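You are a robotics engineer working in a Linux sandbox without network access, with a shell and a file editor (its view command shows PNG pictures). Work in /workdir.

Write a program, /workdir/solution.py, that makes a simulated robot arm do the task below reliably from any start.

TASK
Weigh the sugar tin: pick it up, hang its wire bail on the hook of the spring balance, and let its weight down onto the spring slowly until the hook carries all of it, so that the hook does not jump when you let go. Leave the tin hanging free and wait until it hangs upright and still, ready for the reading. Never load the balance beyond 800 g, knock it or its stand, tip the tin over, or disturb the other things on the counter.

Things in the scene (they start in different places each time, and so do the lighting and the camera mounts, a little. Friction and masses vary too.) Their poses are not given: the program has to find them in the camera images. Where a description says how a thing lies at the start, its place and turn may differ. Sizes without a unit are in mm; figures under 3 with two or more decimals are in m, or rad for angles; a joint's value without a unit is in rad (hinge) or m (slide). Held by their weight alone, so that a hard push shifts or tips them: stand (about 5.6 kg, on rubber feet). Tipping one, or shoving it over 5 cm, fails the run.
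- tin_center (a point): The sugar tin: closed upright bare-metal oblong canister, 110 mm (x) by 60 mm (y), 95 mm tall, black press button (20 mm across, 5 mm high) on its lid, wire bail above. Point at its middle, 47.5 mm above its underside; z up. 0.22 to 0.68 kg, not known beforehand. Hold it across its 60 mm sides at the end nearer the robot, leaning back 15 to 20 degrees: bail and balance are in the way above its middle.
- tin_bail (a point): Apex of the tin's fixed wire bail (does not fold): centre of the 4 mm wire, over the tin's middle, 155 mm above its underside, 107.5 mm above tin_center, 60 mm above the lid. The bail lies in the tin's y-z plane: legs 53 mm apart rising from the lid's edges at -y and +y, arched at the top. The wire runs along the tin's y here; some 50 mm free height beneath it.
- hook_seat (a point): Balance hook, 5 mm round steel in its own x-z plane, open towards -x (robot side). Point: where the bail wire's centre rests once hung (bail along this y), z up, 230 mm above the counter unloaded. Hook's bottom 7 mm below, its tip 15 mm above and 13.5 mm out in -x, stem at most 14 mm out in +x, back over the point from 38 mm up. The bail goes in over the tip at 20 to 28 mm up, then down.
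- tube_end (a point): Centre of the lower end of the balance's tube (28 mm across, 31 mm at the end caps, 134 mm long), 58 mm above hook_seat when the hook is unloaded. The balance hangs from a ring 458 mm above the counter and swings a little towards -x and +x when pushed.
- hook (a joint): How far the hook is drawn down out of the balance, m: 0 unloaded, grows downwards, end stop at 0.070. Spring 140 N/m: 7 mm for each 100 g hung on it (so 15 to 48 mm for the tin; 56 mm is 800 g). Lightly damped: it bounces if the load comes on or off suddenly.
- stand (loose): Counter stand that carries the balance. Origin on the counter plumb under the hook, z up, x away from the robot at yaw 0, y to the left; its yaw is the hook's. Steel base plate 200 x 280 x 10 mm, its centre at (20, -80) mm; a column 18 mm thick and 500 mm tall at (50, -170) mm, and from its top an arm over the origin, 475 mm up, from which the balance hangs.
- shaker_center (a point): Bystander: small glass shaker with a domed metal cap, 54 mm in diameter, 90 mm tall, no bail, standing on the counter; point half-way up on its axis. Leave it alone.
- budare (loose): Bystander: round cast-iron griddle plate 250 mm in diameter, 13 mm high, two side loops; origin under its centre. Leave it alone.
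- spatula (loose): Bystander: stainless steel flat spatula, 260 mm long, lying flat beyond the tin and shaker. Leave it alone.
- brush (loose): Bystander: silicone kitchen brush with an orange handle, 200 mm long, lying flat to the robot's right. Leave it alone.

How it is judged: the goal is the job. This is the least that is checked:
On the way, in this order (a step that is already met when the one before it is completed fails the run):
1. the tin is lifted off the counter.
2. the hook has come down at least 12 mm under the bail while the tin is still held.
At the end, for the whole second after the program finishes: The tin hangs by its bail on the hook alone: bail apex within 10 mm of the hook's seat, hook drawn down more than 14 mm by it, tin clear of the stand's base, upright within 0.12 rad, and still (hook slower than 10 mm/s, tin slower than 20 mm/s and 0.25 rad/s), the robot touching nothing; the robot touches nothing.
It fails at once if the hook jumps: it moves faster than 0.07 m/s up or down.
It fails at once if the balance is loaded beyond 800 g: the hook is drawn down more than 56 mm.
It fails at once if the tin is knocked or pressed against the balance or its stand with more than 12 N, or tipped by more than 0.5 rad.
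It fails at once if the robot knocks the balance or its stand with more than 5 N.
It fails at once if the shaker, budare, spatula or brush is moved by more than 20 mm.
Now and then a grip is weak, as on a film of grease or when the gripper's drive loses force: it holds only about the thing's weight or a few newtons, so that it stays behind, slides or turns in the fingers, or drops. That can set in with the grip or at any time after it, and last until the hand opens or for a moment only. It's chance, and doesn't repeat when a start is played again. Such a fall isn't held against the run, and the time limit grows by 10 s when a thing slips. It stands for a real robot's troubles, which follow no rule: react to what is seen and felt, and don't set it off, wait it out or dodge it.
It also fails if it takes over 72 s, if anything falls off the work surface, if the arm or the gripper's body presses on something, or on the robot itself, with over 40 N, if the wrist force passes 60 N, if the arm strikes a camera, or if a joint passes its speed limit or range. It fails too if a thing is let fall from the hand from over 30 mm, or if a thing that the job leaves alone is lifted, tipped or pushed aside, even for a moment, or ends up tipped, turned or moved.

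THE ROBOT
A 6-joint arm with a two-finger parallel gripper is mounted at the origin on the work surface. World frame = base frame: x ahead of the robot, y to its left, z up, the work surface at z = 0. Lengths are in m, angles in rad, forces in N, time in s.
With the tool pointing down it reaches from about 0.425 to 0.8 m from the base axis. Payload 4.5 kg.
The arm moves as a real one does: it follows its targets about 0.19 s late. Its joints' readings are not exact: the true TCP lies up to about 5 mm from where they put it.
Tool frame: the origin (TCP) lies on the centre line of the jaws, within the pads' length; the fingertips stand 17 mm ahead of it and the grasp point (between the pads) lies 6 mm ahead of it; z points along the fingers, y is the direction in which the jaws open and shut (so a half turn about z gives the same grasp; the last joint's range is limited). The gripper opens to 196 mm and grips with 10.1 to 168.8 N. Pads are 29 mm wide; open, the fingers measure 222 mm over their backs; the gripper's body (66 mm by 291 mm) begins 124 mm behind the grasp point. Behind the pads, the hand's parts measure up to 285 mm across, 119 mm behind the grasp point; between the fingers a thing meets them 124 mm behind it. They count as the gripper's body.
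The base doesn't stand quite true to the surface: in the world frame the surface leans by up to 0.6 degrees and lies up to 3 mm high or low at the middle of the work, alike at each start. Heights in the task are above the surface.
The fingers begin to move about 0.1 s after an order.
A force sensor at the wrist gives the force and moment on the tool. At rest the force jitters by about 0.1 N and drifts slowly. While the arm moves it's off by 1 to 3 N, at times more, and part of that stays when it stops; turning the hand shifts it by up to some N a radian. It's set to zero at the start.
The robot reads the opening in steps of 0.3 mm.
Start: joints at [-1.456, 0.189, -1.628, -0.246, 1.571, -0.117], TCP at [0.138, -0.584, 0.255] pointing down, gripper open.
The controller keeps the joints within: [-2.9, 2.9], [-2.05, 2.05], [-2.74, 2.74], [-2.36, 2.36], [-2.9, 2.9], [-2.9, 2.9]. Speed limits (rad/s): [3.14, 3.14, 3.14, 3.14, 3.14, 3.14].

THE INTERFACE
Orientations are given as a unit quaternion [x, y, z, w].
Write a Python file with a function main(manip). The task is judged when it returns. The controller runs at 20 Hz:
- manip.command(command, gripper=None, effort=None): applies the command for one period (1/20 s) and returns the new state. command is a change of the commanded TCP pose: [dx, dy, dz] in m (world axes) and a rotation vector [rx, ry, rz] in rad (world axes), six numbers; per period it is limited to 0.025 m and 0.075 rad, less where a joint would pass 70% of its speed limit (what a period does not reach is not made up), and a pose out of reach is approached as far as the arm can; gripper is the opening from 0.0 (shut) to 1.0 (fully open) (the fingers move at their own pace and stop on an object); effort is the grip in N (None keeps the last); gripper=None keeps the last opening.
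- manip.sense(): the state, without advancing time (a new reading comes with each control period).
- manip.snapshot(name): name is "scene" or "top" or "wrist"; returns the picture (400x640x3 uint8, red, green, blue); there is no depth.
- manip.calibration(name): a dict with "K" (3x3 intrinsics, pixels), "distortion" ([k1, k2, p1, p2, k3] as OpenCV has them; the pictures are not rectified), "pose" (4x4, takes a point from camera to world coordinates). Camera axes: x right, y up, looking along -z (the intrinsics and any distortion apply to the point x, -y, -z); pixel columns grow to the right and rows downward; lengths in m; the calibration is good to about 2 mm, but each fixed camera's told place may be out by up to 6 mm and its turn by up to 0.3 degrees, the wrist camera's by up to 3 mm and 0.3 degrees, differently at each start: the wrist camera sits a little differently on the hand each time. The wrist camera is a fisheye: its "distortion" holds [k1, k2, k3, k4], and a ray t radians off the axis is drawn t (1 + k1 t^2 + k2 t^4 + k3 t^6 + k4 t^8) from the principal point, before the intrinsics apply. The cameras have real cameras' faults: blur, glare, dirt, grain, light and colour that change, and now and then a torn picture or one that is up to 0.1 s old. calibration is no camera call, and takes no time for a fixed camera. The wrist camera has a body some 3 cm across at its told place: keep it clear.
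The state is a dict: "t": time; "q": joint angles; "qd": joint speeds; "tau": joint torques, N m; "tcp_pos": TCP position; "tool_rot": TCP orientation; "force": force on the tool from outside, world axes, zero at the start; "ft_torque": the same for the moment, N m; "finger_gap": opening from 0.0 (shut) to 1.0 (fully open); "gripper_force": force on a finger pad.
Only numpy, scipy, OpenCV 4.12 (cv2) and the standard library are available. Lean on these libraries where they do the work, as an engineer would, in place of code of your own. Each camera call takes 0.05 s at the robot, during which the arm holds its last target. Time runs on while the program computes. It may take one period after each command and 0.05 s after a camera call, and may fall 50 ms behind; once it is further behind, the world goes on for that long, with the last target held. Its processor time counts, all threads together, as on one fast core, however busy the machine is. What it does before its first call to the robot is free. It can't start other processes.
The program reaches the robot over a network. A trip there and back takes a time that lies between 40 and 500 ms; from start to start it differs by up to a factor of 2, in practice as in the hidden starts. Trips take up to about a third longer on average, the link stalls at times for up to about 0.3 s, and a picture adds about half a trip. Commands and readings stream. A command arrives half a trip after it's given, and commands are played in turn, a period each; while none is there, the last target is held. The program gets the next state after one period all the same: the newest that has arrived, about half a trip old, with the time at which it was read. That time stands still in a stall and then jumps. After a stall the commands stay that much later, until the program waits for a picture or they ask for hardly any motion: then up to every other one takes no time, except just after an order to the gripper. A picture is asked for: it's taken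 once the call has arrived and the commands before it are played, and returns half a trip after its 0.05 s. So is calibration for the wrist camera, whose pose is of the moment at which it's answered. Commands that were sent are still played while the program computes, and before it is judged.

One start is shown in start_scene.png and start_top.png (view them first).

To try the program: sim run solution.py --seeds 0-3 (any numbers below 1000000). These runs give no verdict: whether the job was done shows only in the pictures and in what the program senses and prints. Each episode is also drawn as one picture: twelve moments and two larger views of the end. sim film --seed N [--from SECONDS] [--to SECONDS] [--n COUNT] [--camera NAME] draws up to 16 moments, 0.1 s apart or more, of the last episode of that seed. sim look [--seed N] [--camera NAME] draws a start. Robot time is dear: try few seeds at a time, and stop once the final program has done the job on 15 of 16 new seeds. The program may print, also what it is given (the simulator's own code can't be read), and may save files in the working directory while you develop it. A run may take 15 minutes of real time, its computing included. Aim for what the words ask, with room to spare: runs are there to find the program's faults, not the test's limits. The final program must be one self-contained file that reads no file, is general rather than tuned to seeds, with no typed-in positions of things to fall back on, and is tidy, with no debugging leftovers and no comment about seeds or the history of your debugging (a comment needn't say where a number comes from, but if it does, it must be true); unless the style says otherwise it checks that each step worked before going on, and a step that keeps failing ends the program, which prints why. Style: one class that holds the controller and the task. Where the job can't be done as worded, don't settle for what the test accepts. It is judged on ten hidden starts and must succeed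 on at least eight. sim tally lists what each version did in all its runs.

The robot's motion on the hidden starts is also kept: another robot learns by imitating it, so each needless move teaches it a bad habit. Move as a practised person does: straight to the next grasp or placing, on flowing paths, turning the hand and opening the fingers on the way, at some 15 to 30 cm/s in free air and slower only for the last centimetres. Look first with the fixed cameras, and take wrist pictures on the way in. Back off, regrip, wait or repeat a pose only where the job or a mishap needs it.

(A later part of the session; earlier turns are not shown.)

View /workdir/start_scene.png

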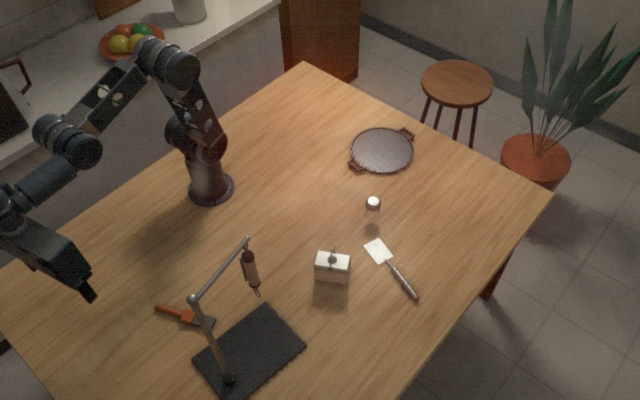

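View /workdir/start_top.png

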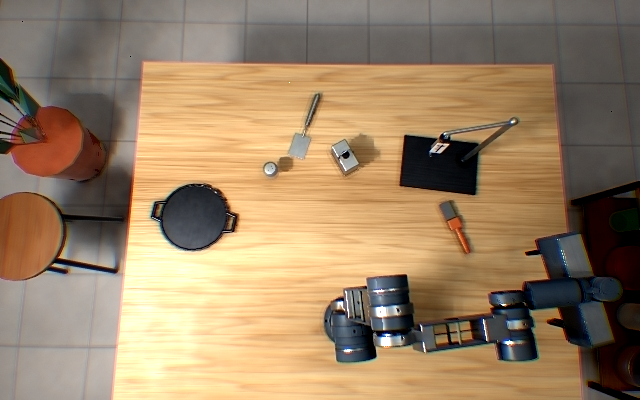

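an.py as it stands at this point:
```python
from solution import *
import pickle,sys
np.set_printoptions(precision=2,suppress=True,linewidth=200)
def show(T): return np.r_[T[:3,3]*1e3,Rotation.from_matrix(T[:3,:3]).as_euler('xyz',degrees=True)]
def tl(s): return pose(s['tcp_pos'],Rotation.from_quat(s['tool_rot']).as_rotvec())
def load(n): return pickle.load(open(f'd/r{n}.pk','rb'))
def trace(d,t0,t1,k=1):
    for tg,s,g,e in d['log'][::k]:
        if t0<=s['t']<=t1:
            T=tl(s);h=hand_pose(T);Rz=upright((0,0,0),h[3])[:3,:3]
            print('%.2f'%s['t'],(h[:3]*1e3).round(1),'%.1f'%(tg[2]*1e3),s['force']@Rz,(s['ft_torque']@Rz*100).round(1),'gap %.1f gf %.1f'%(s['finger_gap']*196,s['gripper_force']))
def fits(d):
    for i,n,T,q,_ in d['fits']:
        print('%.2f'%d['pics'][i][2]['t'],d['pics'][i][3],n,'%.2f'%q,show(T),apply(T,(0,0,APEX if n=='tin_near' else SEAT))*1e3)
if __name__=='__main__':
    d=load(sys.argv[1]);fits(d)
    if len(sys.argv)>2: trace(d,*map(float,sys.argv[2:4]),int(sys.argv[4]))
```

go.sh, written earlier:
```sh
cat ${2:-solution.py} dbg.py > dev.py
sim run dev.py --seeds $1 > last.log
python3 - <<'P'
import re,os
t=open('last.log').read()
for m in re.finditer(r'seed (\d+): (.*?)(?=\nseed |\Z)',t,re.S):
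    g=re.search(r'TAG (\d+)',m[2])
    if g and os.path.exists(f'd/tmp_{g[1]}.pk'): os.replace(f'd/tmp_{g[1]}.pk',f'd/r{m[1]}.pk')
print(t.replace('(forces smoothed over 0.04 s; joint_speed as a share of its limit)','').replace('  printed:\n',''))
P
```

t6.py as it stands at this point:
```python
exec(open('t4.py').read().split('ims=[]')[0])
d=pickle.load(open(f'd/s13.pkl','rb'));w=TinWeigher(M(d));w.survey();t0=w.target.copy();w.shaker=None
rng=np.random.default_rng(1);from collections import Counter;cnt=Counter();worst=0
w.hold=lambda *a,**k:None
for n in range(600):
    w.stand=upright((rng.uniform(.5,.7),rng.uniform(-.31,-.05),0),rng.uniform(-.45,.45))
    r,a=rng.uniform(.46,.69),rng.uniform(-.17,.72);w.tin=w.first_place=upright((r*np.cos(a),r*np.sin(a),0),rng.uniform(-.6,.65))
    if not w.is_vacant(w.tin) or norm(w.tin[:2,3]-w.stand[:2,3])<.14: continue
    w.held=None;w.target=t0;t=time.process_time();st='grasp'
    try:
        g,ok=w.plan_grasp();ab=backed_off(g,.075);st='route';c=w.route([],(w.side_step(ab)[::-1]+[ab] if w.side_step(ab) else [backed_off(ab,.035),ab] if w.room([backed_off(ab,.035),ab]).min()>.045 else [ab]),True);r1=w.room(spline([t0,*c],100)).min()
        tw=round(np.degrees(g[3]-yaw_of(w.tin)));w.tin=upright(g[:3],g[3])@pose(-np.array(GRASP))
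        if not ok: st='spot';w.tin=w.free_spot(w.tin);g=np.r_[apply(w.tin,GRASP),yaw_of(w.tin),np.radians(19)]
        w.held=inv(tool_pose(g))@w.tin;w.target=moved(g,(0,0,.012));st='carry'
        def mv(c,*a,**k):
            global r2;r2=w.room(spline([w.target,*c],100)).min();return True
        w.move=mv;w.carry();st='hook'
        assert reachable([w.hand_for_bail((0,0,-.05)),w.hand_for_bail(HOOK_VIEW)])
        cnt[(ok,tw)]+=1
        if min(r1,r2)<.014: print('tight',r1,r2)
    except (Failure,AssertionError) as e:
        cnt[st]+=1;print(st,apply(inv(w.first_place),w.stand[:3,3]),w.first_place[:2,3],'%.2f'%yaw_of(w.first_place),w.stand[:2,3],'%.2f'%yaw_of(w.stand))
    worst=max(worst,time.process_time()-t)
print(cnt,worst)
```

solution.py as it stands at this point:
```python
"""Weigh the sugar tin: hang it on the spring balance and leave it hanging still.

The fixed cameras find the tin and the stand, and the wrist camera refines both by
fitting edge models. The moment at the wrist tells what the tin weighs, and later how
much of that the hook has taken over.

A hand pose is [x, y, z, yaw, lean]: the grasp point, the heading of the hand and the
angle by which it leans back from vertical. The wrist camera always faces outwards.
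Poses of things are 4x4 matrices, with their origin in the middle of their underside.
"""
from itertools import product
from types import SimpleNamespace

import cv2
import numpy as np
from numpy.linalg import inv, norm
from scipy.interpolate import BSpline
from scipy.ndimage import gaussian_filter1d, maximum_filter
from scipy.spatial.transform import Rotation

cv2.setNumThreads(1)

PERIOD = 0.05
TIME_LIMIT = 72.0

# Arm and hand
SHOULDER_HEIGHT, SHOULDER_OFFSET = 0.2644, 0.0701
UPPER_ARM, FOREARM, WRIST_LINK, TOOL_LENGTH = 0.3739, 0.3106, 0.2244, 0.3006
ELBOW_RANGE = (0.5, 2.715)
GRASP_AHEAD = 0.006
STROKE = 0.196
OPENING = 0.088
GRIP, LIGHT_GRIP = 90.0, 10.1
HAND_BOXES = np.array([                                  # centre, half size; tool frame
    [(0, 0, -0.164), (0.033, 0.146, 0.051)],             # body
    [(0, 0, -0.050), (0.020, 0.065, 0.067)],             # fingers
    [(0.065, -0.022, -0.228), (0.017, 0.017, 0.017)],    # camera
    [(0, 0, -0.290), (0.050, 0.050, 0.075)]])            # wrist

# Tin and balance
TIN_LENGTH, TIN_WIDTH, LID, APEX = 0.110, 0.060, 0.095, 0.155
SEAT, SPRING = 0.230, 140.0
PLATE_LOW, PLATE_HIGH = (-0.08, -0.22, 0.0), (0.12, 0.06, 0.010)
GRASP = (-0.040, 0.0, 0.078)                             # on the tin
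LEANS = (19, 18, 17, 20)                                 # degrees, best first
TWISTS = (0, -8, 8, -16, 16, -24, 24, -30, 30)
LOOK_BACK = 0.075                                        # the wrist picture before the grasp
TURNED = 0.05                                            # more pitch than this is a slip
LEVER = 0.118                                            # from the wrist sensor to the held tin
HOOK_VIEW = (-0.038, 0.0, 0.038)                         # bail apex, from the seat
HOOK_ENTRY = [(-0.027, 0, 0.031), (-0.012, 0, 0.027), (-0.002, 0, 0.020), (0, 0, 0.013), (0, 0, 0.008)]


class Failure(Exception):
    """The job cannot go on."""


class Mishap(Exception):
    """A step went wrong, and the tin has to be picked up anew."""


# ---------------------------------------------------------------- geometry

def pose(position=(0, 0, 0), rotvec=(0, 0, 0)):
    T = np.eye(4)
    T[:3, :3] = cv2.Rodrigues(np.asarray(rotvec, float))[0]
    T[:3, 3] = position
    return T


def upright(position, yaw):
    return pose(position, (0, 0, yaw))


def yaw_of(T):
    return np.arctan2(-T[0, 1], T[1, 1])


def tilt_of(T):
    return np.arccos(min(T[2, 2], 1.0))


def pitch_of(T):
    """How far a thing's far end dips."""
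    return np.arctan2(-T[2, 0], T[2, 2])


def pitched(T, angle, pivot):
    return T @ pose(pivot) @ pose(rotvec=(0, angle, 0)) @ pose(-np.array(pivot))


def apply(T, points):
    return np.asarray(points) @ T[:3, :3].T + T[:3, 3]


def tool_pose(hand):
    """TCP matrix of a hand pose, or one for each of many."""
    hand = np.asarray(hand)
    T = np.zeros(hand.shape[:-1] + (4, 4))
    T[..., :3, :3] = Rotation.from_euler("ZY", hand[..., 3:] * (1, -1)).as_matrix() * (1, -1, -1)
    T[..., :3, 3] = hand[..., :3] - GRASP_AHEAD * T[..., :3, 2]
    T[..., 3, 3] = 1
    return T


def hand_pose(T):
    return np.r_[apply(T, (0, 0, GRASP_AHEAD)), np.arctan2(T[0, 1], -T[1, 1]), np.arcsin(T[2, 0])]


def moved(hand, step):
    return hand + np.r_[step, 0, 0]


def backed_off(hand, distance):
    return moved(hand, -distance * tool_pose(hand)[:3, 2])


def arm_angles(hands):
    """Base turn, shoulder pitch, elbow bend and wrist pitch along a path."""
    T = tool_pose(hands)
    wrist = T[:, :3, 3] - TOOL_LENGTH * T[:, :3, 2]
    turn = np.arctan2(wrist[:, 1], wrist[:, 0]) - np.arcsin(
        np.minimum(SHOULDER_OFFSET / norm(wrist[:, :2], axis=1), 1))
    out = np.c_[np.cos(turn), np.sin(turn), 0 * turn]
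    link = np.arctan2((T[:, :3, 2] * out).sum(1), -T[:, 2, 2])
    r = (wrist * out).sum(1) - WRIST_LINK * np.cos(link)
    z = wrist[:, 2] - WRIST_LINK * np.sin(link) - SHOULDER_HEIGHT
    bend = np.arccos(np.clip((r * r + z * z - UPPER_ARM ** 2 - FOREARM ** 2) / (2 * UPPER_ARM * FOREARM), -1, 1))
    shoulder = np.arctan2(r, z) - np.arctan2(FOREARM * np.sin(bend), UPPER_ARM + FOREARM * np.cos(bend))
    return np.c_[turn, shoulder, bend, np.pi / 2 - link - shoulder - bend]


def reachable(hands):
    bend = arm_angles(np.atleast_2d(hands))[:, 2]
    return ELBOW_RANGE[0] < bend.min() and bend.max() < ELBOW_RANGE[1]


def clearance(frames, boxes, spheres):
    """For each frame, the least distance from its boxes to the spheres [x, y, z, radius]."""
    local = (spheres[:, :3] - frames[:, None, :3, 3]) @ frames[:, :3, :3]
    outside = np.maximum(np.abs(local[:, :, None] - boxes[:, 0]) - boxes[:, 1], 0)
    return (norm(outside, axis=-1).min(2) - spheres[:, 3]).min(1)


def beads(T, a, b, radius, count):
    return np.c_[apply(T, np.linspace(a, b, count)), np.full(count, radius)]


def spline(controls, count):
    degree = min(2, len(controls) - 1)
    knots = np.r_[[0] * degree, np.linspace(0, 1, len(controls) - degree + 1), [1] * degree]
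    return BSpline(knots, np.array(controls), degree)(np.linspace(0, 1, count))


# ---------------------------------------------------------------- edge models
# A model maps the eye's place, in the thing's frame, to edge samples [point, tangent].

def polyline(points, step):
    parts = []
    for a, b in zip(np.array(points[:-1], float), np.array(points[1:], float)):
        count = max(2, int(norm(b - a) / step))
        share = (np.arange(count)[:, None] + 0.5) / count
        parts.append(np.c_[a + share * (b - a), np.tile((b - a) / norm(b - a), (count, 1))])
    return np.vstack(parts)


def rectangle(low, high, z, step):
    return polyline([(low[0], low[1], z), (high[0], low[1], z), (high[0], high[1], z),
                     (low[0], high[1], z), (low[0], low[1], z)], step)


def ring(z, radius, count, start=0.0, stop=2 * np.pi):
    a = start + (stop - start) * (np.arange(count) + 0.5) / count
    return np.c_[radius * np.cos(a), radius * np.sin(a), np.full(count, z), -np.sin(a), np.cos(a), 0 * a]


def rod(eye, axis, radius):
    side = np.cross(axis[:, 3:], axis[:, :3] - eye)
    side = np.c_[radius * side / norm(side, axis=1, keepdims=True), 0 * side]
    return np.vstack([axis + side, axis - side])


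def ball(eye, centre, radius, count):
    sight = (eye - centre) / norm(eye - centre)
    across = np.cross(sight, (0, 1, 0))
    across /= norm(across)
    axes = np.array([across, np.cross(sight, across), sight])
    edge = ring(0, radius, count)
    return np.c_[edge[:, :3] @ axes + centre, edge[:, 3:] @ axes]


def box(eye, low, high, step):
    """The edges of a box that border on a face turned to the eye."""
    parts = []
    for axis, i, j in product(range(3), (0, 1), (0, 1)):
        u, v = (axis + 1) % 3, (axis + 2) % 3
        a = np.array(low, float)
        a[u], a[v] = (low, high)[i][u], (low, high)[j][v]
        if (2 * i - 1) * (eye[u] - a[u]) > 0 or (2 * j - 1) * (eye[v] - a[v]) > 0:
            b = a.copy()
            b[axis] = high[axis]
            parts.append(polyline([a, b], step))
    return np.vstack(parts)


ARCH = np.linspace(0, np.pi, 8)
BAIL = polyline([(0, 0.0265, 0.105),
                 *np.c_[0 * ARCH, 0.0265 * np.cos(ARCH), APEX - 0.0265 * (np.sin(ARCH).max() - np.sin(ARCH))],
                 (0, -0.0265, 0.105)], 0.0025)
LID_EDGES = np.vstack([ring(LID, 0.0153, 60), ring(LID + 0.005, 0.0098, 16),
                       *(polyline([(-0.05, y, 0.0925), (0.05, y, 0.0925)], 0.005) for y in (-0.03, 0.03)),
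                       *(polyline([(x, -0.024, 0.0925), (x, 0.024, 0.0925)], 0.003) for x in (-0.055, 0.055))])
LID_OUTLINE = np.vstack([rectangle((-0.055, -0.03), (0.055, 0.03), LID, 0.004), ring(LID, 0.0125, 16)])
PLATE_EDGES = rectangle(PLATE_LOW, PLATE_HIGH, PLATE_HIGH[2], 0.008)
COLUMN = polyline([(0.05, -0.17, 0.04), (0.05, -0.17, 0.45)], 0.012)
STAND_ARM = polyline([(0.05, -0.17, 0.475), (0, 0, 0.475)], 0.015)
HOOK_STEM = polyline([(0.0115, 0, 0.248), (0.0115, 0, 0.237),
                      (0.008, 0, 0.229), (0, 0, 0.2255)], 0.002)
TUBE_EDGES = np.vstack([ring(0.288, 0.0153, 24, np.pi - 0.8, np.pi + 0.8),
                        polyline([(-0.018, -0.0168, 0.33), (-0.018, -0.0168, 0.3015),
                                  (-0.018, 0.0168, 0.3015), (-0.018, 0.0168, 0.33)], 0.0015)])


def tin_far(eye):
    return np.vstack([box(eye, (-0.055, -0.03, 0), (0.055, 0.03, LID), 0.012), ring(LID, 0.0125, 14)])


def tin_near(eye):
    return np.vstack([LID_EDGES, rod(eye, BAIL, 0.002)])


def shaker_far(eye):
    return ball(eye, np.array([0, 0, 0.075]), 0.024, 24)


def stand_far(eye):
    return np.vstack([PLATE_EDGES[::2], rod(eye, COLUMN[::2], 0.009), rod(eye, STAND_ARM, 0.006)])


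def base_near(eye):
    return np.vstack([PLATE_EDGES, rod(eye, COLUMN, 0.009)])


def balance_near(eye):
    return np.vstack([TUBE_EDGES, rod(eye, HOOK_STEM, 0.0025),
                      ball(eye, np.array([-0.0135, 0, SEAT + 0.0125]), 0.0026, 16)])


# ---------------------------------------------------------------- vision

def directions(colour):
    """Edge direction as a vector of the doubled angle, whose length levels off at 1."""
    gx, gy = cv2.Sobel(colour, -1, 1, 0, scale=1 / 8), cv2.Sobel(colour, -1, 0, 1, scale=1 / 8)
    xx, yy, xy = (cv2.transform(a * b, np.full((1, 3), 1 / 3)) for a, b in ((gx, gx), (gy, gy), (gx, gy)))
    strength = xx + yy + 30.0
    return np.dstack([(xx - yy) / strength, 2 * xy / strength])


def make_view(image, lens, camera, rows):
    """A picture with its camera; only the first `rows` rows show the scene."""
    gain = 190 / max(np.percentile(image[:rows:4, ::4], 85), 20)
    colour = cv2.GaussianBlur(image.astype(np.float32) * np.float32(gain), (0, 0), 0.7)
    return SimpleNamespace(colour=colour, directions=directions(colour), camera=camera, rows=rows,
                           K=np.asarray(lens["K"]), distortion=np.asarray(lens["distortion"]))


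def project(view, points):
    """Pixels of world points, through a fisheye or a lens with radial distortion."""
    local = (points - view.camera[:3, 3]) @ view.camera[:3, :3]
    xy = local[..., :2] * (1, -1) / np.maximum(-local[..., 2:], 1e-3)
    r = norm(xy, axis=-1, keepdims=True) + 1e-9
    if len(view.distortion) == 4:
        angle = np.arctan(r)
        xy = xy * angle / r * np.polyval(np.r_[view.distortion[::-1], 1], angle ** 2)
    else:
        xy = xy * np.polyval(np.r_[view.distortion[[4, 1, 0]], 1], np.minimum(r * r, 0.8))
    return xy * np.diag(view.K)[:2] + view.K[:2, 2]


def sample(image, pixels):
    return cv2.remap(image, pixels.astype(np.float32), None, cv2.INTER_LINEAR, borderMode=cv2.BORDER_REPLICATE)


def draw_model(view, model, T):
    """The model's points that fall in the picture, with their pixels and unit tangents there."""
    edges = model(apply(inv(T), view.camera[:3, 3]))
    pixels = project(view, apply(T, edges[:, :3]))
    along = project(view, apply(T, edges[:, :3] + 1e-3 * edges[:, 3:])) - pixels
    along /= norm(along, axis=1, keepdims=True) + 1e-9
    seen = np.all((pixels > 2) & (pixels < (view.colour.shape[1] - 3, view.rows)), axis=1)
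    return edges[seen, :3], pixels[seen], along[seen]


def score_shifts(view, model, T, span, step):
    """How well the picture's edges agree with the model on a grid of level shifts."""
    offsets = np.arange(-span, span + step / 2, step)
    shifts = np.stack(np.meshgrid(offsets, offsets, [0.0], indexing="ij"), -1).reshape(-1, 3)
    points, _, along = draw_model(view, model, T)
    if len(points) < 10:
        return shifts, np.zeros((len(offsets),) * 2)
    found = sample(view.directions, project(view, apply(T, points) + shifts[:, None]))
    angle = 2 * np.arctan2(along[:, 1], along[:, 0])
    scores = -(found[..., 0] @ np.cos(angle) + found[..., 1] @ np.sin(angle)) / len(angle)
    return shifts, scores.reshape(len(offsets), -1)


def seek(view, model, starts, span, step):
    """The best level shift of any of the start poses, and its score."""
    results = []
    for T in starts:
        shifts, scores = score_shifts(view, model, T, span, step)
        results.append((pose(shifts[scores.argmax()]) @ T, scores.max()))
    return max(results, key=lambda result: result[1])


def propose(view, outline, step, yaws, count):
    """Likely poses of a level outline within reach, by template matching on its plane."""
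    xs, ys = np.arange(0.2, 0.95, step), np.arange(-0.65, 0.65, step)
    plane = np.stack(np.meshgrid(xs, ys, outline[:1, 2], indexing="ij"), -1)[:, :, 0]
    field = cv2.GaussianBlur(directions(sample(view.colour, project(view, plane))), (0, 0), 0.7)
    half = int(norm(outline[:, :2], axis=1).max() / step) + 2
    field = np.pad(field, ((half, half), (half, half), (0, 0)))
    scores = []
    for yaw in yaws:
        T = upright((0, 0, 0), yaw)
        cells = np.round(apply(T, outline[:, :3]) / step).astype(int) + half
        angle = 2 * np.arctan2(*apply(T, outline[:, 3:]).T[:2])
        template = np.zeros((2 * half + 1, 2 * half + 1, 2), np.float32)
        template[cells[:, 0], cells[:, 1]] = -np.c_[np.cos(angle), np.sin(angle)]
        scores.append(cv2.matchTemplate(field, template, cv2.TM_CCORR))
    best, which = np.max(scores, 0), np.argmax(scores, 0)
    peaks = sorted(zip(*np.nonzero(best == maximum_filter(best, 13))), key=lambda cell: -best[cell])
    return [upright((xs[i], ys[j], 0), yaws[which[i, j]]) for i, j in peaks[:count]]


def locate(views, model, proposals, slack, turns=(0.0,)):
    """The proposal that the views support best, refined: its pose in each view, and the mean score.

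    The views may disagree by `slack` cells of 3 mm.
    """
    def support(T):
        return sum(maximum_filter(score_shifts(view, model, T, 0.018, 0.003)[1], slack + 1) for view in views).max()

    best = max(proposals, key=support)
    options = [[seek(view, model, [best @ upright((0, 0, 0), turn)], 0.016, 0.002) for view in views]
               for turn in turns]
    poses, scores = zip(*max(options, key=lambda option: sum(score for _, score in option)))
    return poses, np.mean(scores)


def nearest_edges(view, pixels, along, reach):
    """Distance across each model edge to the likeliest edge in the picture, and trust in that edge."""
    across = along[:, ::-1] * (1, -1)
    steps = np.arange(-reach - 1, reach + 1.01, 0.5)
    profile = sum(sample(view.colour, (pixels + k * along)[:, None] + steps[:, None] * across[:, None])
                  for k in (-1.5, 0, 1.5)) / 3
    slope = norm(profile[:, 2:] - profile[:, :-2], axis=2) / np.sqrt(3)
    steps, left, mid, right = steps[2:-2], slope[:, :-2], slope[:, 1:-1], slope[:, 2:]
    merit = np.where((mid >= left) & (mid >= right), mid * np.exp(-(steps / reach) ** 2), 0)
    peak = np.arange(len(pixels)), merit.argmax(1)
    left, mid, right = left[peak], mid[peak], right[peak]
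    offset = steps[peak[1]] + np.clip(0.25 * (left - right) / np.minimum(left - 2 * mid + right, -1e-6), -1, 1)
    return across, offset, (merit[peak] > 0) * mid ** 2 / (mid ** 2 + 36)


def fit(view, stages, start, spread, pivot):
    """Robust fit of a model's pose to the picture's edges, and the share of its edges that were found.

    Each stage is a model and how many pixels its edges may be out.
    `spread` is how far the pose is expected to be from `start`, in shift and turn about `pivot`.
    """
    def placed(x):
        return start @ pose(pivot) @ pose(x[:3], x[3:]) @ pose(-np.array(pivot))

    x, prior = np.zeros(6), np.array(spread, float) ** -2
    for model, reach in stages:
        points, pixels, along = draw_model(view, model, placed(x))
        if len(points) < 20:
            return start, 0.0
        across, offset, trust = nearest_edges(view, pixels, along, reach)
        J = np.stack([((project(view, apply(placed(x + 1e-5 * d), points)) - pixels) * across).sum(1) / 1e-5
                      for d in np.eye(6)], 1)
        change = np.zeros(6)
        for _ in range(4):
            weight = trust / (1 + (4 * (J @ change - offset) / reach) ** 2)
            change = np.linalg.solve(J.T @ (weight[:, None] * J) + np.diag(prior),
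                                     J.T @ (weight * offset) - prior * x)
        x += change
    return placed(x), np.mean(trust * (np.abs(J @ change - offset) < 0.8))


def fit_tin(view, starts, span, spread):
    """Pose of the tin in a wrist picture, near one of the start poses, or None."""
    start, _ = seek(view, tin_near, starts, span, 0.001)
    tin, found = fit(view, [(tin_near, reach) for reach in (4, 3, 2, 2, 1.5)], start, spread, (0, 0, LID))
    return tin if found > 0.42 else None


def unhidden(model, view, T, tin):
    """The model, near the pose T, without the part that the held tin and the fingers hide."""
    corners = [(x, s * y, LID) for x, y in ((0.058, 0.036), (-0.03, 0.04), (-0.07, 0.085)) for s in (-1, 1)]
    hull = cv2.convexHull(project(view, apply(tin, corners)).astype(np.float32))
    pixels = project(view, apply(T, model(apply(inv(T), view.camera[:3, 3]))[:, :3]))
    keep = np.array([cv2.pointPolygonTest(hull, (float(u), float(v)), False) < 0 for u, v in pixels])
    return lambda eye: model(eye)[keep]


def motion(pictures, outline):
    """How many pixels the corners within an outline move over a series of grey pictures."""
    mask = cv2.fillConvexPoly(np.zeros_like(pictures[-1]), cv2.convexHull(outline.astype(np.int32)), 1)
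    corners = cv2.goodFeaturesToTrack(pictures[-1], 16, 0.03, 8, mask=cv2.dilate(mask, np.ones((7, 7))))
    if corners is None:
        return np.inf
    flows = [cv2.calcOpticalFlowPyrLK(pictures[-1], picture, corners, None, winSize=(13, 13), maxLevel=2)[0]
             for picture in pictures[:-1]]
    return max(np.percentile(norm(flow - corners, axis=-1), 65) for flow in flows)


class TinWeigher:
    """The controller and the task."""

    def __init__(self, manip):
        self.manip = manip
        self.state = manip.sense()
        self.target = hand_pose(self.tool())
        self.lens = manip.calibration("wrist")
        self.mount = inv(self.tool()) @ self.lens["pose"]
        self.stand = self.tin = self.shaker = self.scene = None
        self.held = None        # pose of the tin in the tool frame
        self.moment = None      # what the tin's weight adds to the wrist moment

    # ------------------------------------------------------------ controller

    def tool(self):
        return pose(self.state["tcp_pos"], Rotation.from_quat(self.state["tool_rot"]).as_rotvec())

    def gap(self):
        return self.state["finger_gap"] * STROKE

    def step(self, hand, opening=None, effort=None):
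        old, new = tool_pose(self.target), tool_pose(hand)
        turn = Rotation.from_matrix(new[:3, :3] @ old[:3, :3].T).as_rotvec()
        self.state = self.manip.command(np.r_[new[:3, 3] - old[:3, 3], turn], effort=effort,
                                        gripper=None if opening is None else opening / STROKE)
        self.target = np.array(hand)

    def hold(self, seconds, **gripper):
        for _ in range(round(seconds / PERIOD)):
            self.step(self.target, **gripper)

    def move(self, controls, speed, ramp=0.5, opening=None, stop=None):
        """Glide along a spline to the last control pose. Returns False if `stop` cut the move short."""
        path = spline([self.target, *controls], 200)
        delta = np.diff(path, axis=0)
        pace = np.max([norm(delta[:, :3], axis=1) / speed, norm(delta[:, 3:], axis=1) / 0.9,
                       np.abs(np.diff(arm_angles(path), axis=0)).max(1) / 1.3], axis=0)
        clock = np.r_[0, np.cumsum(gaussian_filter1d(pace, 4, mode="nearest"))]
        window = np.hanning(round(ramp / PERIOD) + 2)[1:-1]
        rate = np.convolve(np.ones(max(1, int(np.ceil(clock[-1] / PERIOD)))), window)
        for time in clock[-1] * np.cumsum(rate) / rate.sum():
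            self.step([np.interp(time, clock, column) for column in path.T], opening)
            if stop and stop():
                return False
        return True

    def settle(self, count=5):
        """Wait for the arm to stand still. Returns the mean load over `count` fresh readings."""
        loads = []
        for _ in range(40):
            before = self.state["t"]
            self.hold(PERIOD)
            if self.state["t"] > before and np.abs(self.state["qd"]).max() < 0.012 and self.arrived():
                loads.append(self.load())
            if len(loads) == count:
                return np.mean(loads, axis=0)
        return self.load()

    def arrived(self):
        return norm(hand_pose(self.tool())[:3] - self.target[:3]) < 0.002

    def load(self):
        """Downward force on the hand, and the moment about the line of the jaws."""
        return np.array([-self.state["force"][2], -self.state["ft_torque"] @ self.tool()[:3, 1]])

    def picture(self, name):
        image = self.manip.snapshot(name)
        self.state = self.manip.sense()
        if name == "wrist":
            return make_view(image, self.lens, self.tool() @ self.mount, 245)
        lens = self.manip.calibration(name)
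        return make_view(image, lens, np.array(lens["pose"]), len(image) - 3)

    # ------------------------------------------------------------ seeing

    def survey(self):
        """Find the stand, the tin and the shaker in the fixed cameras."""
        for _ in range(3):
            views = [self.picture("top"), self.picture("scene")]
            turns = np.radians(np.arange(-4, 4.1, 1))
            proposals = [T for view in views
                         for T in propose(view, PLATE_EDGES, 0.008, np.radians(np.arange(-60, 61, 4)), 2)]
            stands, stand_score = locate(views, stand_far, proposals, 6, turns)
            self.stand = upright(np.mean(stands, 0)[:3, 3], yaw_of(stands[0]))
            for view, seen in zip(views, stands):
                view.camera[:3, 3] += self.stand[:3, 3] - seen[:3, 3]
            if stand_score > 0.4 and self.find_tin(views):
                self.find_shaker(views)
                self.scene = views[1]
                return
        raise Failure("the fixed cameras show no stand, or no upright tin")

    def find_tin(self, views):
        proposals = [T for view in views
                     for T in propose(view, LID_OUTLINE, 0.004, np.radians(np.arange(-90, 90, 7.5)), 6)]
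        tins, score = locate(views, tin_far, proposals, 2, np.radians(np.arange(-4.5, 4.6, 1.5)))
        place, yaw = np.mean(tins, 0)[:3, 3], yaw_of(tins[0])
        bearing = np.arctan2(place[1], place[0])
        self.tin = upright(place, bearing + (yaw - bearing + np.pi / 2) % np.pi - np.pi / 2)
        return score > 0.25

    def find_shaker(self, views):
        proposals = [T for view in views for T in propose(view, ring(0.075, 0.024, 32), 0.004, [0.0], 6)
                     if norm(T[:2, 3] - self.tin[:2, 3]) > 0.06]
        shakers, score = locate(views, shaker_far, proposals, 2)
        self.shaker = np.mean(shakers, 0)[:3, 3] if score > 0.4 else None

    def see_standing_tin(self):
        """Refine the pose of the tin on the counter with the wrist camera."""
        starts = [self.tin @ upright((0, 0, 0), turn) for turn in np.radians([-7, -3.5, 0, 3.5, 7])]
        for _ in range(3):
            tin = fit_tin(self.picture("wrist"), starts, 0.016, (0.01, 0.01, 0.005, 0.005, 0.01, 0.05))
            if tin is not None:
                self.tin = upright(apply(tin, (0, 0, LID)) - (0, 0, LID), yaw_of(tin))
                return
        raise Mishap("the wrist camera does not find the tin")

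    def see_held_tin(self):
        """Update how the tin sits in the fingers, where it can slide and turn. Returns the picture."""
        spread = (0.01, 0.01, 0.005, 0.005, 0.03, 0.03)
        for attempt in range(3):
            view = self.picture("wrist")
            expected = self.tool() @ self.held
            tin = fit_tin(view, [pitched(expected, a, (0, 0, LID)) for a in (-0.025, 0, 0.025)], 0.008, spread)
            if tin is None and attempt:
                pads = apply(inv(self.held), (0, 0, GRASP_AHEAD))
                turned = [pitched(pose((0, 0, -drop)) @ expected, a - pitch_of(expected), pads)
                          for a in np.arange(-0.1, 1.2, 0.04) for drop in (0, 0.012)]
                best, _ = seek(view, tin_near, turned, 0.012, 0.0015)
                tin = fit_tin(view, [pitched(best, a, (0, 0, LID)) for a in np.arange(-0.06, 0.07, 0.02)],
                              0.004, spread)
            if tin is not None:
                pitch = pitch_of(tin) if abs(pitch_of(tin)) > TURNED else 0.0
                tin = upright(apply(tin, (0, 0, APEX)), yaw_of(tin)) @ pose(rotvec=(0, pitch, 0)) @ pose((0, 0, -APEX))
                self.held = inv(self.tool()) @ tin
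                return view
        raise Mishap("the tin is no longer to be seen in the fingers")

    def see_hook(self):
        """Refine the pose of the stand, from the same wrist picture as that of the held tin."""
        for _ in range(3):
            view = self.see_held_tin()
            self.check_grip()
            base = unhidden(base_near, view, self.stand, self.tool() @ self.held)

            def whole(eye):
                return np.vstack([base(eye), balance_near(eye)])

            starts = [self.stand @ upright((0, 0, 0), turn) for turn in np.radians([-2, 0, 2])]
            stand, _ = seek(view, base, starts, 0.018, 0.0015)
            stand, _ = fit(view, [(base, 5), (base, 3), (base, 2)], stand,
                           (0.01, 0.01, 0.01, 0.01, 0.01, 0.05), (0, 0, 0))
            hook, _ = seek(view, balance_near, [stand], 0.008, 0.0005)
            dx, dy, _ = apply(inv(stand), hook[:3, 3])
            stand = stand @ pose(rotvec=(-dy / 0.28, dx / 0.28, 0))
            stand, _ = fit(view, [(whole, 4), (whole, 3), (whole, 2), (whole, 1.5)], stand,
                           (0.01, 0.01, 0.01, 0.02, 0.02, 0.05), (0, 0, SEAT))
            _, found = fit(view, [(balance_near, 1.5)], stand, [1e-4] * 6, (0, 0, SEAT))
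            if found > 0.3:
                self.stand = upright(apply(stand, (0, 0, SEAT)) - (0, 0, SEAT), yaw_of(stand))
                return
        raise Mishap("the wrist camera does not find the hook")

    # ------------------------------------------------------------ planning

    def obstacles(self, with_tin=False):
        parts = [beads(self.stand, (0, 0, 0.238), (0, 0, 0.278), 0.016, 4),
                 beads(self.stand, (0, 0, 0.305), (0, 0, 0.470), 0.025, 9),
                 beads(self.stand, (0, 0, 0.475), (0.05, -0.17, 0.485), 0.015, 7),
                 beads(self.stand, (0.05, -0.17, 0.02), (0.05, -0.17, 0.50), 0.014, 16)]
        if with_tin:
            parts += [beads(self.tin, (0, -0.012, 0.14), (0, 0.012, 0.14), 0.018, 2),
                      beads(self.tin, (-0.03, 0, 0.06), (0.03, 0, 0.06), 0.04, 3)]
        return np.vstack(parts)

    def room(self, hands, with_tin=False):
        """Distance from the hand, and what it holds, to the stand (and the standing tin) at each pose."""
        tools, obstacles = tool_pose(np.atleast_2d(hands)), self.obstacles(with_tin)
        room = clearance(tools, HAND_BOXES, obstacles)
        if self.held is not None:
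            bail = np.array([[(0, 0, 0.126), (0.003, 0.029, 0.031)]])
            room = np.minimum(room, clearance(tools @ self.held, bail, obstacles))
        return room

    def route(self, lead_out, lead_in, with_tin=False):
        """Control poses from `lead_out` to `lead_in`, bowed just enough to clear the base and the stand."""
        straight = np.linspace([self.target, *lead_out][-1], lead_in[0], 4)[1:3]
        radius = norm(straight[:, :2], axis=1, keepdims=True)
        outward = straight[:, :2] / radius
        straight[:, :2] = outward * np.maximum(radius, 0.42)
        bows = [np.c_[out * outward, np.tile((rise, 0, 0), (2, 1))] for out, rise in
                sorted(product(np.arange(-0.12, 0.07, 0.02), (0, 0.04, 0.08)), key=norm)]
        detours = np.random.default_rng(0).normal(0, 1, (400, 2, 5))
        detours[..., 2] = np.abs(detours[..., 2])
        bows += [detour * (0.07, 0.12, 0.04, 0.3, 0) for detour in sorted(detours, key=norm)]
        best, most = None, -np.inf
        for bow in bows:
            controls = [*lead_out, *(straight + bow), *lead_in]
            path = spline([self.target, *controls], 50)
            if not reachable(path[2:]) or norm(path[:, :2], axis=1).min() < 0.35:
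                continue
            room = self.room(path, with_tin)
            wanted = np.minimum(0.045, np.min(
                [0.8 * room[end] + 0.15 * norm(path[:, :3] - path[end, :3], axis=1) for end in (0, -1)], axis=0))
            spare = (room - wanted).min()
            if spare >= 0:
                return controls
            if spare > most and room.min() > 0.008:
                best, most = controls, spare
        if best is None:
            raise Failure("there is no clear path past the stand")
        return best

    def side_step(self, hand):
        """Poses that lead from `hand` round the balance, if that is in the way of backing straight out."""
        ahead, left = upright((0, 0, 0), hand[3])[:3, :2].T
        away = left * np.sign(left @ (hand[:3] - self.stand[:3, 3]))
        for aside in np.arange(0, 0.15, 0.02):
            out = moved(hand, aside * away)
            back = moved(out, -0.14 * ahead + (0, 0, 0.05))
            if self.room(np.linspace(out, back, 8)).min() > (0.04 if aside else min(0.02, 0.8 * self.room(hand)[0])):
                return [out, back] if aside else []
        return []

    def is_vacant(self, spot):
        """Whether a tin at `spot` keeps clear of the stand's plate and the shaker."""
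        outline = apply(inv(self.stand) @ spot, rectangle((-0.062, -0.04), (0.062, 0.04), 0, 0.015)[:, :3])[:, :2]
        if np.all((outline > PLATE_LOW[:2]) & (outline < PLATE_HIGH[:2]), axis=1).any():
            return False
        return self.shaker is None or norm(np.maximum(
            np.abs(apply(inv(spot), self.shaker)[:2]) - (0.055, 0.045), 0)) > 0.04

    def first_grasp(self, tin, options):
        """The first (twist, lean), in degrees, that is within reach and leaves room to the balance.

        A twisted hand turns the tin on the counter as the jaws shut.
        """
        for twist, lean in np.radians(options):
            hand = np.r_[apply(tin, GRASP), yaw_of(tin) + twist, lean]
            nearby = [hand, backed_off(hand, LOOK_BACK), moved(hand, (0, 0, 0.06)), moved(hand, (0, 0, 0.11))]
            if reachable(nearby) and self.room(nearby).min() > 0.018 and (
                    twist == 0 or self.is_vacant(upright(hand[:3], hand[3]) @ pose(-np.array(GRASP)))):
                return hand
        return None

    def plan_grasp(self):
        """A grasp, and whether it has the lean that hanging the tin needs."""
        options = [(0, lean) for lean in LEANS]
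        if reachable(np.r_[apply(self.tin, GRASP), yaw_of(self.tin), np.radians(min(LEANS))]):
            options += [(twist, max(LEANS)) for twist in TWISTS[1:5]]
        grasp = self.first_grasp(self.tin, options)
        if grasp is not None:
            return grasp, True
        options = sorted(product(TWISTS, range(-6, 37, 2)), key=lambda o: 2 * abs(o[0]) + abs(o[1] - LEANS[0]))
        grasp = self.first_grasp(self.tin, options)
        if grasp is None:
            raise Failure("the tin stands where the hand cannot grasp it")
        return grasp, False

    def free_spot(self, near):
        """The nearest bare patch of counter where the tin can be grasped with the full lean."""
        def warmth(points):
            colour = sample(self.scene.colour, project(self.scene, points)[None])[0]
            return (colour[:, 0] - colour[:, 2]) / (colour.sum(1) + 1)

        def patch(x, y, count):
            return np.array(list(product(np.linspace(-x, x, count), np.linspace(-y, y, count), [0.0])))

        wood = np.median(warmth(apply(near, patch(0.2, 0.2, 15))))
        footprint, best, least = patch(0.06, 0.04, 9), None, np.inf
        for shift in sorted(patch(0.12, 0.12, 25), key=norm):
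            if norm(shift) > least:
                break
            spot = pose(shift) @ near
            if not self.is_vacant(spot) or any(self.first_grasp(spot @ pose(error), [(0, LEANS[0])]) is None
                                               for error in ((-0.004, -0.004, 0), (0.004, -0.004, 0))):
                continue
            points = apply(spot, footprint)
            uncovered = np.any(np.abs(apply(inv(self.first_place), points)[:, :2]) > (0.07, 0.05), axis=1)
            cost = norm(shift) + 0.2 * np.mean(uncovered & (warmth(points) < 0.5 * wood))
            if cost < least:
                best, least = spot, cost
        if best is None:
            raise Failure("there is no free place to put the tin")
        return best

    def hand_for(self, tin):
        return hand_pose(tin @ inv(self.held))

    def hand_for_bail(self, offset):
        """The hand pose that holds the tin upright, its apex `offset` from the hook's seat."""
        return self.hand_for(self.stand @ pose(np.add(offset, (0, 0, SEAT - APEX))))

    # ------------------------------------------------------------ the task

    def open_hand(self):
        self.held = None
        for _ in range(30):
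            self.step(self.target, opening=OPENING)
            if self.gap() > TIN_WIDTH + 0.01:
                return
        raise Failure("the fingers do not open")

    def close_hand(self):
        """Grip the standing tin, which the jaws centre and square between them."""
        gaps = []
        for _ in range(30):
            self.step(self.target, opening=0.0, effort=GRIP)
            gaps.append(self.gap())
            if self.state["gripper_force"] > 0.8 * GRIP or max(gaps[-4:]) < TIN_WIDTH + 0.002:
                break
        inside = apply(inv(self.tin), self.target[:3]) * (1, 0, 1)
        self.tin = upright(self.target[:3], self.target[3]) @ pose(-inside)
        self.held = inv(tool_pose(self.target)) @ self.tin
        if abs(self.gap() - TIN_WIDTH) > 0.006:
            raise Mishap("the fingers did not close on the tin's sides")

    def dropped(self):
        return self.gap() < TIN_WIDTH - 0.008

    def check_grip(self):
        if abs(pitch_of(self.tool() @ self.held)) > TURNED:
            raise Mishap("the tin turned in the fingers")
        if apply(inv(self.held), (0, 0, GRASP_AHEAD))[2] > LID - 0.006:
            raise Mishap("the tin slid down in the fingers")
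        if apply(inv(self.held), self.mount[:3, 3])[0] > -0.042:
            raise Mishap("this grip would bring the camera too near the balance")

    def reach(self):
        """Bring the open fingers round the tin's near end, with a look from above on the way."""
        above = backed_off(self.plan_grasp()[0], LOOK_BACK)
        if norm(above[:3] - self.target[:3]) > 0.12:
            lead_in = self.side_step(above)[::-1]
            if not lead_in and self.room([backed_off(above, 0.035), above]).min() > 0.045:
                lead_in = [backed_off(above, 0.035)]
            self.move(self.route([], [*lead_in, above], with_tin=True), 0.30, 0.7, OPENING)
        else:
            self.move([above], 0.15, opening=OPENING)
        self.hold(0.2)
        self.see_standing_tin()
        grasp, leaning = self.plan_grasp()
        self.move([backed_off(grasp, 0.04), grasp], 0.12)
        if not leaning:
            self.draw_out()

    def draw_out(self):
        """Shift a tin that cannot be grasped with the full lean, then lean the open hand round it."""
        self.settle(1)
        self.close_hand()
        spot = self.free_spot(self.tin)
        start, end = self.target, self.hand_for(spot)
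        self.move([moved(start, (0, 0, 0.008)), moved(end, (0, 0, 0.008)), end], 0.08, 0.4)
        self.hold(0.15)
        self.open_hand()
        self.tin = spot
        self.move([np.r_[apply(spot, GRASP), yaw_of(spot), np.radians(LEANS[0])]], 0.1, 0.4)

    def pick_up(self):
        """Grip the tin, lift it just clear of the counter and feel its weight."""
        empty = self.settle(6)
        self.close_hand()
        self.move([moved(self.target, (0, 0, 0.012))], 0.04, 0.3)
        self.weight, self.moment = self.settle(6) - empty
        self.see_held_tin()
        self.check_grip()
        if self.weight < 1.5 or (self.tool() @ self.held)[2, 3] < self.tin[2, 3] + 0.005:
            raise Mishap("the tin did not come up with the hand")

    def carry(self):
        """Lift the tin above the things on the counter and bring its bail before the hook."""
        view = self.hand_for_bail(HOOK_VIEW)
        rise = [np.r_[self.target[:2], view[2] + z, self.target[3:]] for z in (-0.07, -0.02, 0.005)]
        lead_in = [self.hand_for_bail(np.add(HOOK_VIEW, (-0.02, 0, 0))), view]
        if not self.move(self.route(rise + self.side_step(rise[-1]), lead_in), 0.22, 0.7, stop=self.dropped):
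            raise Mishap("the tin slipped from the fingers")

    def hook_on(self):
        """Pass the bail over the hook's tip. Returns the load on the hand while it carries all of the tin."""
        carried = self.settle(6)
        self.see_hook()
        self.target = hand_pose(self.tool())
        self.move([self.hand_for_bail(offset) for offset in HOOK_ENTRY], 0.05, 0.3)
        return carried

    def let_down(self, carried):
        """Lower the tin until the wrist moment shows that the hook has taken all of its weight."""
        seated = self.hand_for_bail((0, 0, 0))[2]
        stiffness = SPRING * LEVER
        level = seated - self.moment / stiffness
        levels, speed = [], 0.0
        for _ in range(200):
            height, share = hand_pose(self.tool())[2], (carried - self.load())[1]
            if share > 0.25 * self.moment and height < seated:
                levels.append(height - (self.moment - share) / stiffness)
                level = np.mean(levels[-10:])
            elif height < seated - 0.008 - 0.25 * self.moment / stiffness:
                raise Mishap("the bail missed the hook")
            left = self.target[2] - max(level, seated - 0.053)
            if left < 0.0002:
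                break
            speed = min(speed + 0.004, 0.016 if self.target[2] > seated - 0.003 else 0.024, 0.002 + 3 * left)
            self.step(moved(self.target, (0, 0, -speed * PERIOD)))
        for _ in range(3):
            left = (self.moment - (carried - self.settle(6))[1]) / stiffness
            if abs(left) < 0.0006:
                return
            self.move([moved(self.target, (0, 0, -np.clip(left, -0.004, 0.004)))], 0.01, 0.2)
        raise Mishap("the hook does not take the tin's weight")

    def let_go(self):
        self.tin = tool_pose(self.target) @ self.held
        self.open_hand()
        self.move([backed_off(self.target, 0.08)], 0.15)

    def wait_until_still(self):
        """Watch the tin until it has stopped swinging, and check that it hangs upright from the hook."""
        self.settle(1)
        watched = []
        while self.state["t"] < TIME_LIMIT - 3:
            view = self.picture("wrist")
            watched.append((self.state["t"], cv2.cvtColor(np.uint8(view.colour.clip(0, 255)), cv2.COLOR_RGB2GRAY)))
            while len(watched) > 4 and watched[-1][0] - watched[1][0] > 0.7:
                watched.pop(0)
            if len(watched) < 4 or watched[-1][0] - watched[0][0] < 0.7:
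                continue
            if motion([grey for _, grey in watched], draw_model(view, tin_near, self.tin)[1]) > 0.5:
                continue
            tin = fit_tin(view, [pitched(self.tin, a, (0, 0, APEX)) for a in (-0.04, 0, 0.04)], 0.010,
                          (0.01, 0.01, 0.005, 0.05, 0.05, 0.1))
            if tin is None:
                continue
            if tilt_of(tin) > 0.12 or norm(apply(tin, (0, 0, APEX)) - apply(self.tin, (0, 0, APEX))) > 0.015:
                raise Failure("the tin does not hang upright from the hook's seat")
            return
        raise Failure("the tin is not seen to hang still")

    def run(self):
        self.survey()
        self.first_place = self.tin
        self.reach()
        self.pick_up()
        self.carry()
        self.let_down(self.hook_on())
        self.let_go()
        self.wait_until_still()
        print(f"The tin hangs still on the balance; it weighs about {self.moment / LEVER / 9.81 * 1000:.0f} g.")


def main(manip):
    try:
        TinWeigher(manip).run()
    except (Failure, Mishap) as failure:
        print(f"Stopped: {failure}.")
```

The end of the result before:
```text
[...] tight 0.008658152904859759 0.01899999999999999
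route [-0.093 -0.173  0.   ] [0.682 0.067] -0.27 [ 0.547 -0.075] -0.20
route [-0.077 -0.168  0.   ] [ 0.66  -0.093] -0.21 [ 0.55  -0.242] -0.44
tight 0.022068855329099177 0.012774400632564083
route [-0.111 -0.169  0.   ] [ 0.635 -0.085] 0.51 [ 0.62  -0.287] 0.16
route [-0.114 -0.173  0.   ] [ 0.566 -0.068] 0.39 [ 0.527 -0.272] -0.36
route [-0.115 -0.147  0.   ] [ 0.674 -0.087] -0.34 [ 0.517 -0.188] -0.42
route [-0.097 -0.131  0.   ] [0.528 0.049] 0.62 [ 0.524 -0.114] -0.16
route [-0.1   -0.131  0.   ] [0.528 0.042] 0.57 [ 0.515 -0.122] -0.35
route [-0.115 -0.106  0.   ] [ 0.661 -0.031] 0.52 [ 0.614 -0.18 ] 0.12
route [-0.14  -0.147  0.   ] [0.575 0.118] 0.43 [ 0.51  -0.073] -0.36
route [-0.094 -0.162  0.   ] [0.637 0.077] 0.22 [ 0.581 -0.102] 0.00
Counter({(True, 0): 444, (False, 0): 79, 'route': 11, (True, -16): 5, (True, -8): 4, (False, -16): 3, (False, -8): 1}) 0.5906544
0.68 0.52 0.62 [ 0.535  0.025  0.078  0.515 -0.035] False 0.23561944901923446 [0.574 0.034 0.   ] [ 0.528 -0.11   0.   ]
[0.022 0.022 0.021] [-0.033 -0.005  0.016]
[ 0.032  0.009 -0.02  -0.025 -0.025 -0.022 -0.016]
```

```bash
cd /workdir; python3 - <<'E'
s=open('solution.py').read()
s=s.replace("beads(self.tin, (0, -0.012, 0.14), (0, 0.012, 0.14), 0.018, 2),","np.c_[apply(self.tin, BAIL[::4, :3]), np.full(len(BAIL[::4]), 0.004)],")
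open('solution.py','w').write(s)
s=open('t6.py').read()
s=s.replace("print(st,apply","print(st,np.degrees([g[3]-yaw_of(w.first_place),g[4]]),w.room(ab),w.room(ab,True),len(w.side_step(ab)),apply")
open('t6.py','w').write(s)
E
export OMP_NUM_THREADS=1; python3 t6.py
```

```text
0.72 0.59 0.75 tight 0.008658152904859759 0.01899999999999999
tight 0.022068855329099177 0.012774400632564083
tight 0.024534384824446663 0.008910467909091814
Counter({(True, 0): 444, (False, 0): 85, (False, 8): 5, (True, -16): 5, (True, -8): 4, (False, -16): 3, (False, -8): 1}) 0.6134918700000007
```

```bash
cd /workdir; bash go.sh 0,9,11,12,16,18; cat > st.py <<'E'
from an import *
for n in sys.argv[1:]:
    d=load(n);ev={e[0]:e for e in d['ev']};w=d['w'];L=d['log']
    print(n,'found',' '.join('%s:%.2f'%(f[1][:4],f[3]) for f in d['fits']),'| pitch',[round(float(np.degrees(pitch_of(f[2]))),1) for f in d['fits'] if f[1]=='tin_near'])
    if 'let_go' not in ev: continue
    seated=hand_pose(w['stand']@pose((0,0,SEAT-APEX))@inv(w['held']))[2] if 'held' in w else None
    seg=L[ev['let_down'][2]:ev['let_go'][2]];z=np.array([hand_pose(tl(s))[2] for _,s,_,_ in seg]);m=np.array([-s['ft_torque']@tl(s)[:3,1] for _,s,_,_ in seg]);f=np.array([-s['force'][2] for _,s,_,_ in seg])
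    pre=L[ev['hook_on'][2]:ev['let_down'][2]];k=[i for i,x in enumerate(pre) if np.abs(x[1]['qd']).max()<.012 and i>3][:6]
    m0=np.mean([-pre[i][1]['ft_torque']@tl(pre[i][1])[:3,1] for i in k]);f0=np.mean([-pre[i][1]['force'][2] for i in k])
    sel=m0-m>.2*w['moment'];a,b=np.polyfit(z[sel],m[sel],1);zc=(m0-b)/a
    seated=L[ev['let_down'][2]-1][0][2]-.008
    after=[s for _,s,_,_ in L[ev['let_go'][2]:ev['wait_until_still'][2]] if s['finger_gap']>.33][:3];before=[s for _,s,_,_ in seg[-5:]]
    av=lambda S,k:np.mean([s[k] for s in S],0)@upright((0,0,0),seg[-1][0][3])[:3,:3]
    print('   W %.2f m/L %.2f  contact-seated %.1f mm lever %.3f ext %.1f mm (=%.2f N) dF %.2f | release dF'%(w['weight'],w['moment']/LEVER,(zc-seated)*1e3,a/140,(zc-z[-1])*1e3,(zc-z[-1])*140,f0-f[-5:].mean()),av(after,'force')-av(before,'force'),'dM/L',(av(after,'ft_torque')-av(before,'ft_torque'))/LEVER,'maxbend %.3f'%-min(s['q'][2] for _,s,_,_ in L))
E
python3 st.py 0 9 11 12 16 18
```

```text
seed 0: ran (21.11 s, 0.95 s of it while the program computed)
  peaks : {'wrist_N': 5.13, 'joint_speed': 0.39}
    The tin hangs still on the balance; it weighs about 441 g.
    TAG 15807855 survey@0.0 reach@0.4 pick_up@6.2 carry@8.6 hook_on@11.8 let_down@14.0 let_go@16.8 wait_until_still@18.1
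seed 9: ran (21.9 s, 1.29 s of it while the program computed)
  peaks : {'wrist_N': 8.2, 'joint_speed': 0.38}
    The tin hangs still on the balance; it weighs about 686 g.
    TAG 15084849 survey@0.0 reach@0.5 pick_up@5.9 carry@8.4 hook_on@12.0 let_down@14.2 let_go@17.7 wait_until_still@19.1
seed 11: ran (22.97 s, 0.94 s of it while the program computed)
  peaks : {'wrist_N': 6.08, 'joint_speed': 0.39}
    The tin hangs still on the balance; it weighs about 546 g.
    TAG 14742359 survey@0.0 reach@0.3 draw_out@5.8 pick_up@8.6 carry@11.0 hook_on@13.4 let_down@15.8 let_go@19.0 wait_until_still@20.3
seed 12: ran (22.91 s, 0.95 s of it while the program computed)
  peaks : {'wrist_N': 7.89, 'joint_speed': 0.3}
    The tin hangs still on the balance; it weighs about 697 g.
    TAG 16011080 survey@0.0 reach@0.3 pick_up@6.7 carry@9.1 hook_on@12.2 let_down@14.3 let_go@17.8 wait_until_still@19.1
seed 16: ran (23.05 s, 0.81 s of it while the program computed)
  peaks : {'wrist_N': 5.14, 'joint_speed': 0.4}
    MISHAP let_down 21.7 the hook does not take the tin's weight
    STOP the hook does not take the tin's weight
    TAG 15140095 survey@0.0 reach@0.3 draw_out@6.3 pick_up@9.0 carry@11.6 hook_on@15.1 let_down@17.3
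seed 18: ran (2.71 s, 0.99 s of it while the program computed)
  peaks : {'wrist_N': 0.05, 'joint_speed': 0.0}
    STOP there is no clear path past the stand
    TAG 16114237 survey@0.0 reach@0.4
seed 0 drawn, picture: /workdir/pics/film_33_0.png
seed 9 drawn, picture: /workdir/pics/film_33_9.png
seed 11 drawn, picture: /workdir/pics/film_33_11.png
seed 12 drawn, picture: /workdir/pics/film_33_12.png
seed 16 drawn, picture: /workdir/pics/film_33_16.png
6 run

0 found tin_:0.54 tin_:0.58 tin_:0.52 <lam:0.80 whol:0.61 bala:0.48 tin_:0.63 | pitch [-0.3, -0.2, -0.8, -1.4]
   W 4.12 m/L 4.33  contact-seated 0.0 mm lever 0.124 ext 29.7 mm (=4.16 N) dF 4.22 | release dF [ 0.04  0.79 -0.03] dM/L [1.25 0.1  0.88] maxbend 2.692
9 found tin_:0.65 tin_:0.64 tin_:0.63 <lam:0.85 whol:0.69 bala:0.61 tin_:0.63 | pitch [-0.8, -0.8, -1.0, -1.1]
   W 6.41 m/L 6.73  contact-seated -1.5 mm lever 0.125 ext 45.5 mm (=6.37 N) dF 6.47 | release dF [0.05 2.12 0.05] dM/L [3.33 0.08 2.28] maxbend 2.687
11 found tin_:0.70 tin_:0.67 tin_:0.58 <lam:0.93 whol:0.78 bala:0.76 tin_:0.58 | pitch [-0.4, -0.8, -1.6, -0.8]
   W 5.07 m/L 5.36  contact-seated -0.1 mm lever 0.126 ext 36.2 mm (=5.07 N) dF 5.35 | release dF [ 0.1   0.82 -0.13] dM/L [1.18 0.12 0.84] maxbend 2.707
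12 found tin_:0.66 tin_:0.64 tin_:0.70 <lam:0.87 whol:0.68 bala:0.64 tin_:0.71 | pitch [-0.4, -0.5, -0.9, -1.0]
   W 6.78 m/L 6.83  contact-seated -2.0 mm lever 0.125 ext 46.4 mm (=6.49 N) dF 6.53 | release dF [ 0.06  1.57 -0.03] dM/L [ 2.48 -0.01  1.72] maxbend 2.679
16 found tin_:0.64 tin_:0.66 tin_:0.64 <lam:0.88 whol:0.77 bala:0.72 | pitch [0.0, -0.4, -0.3]
18 found  | pitch []
```

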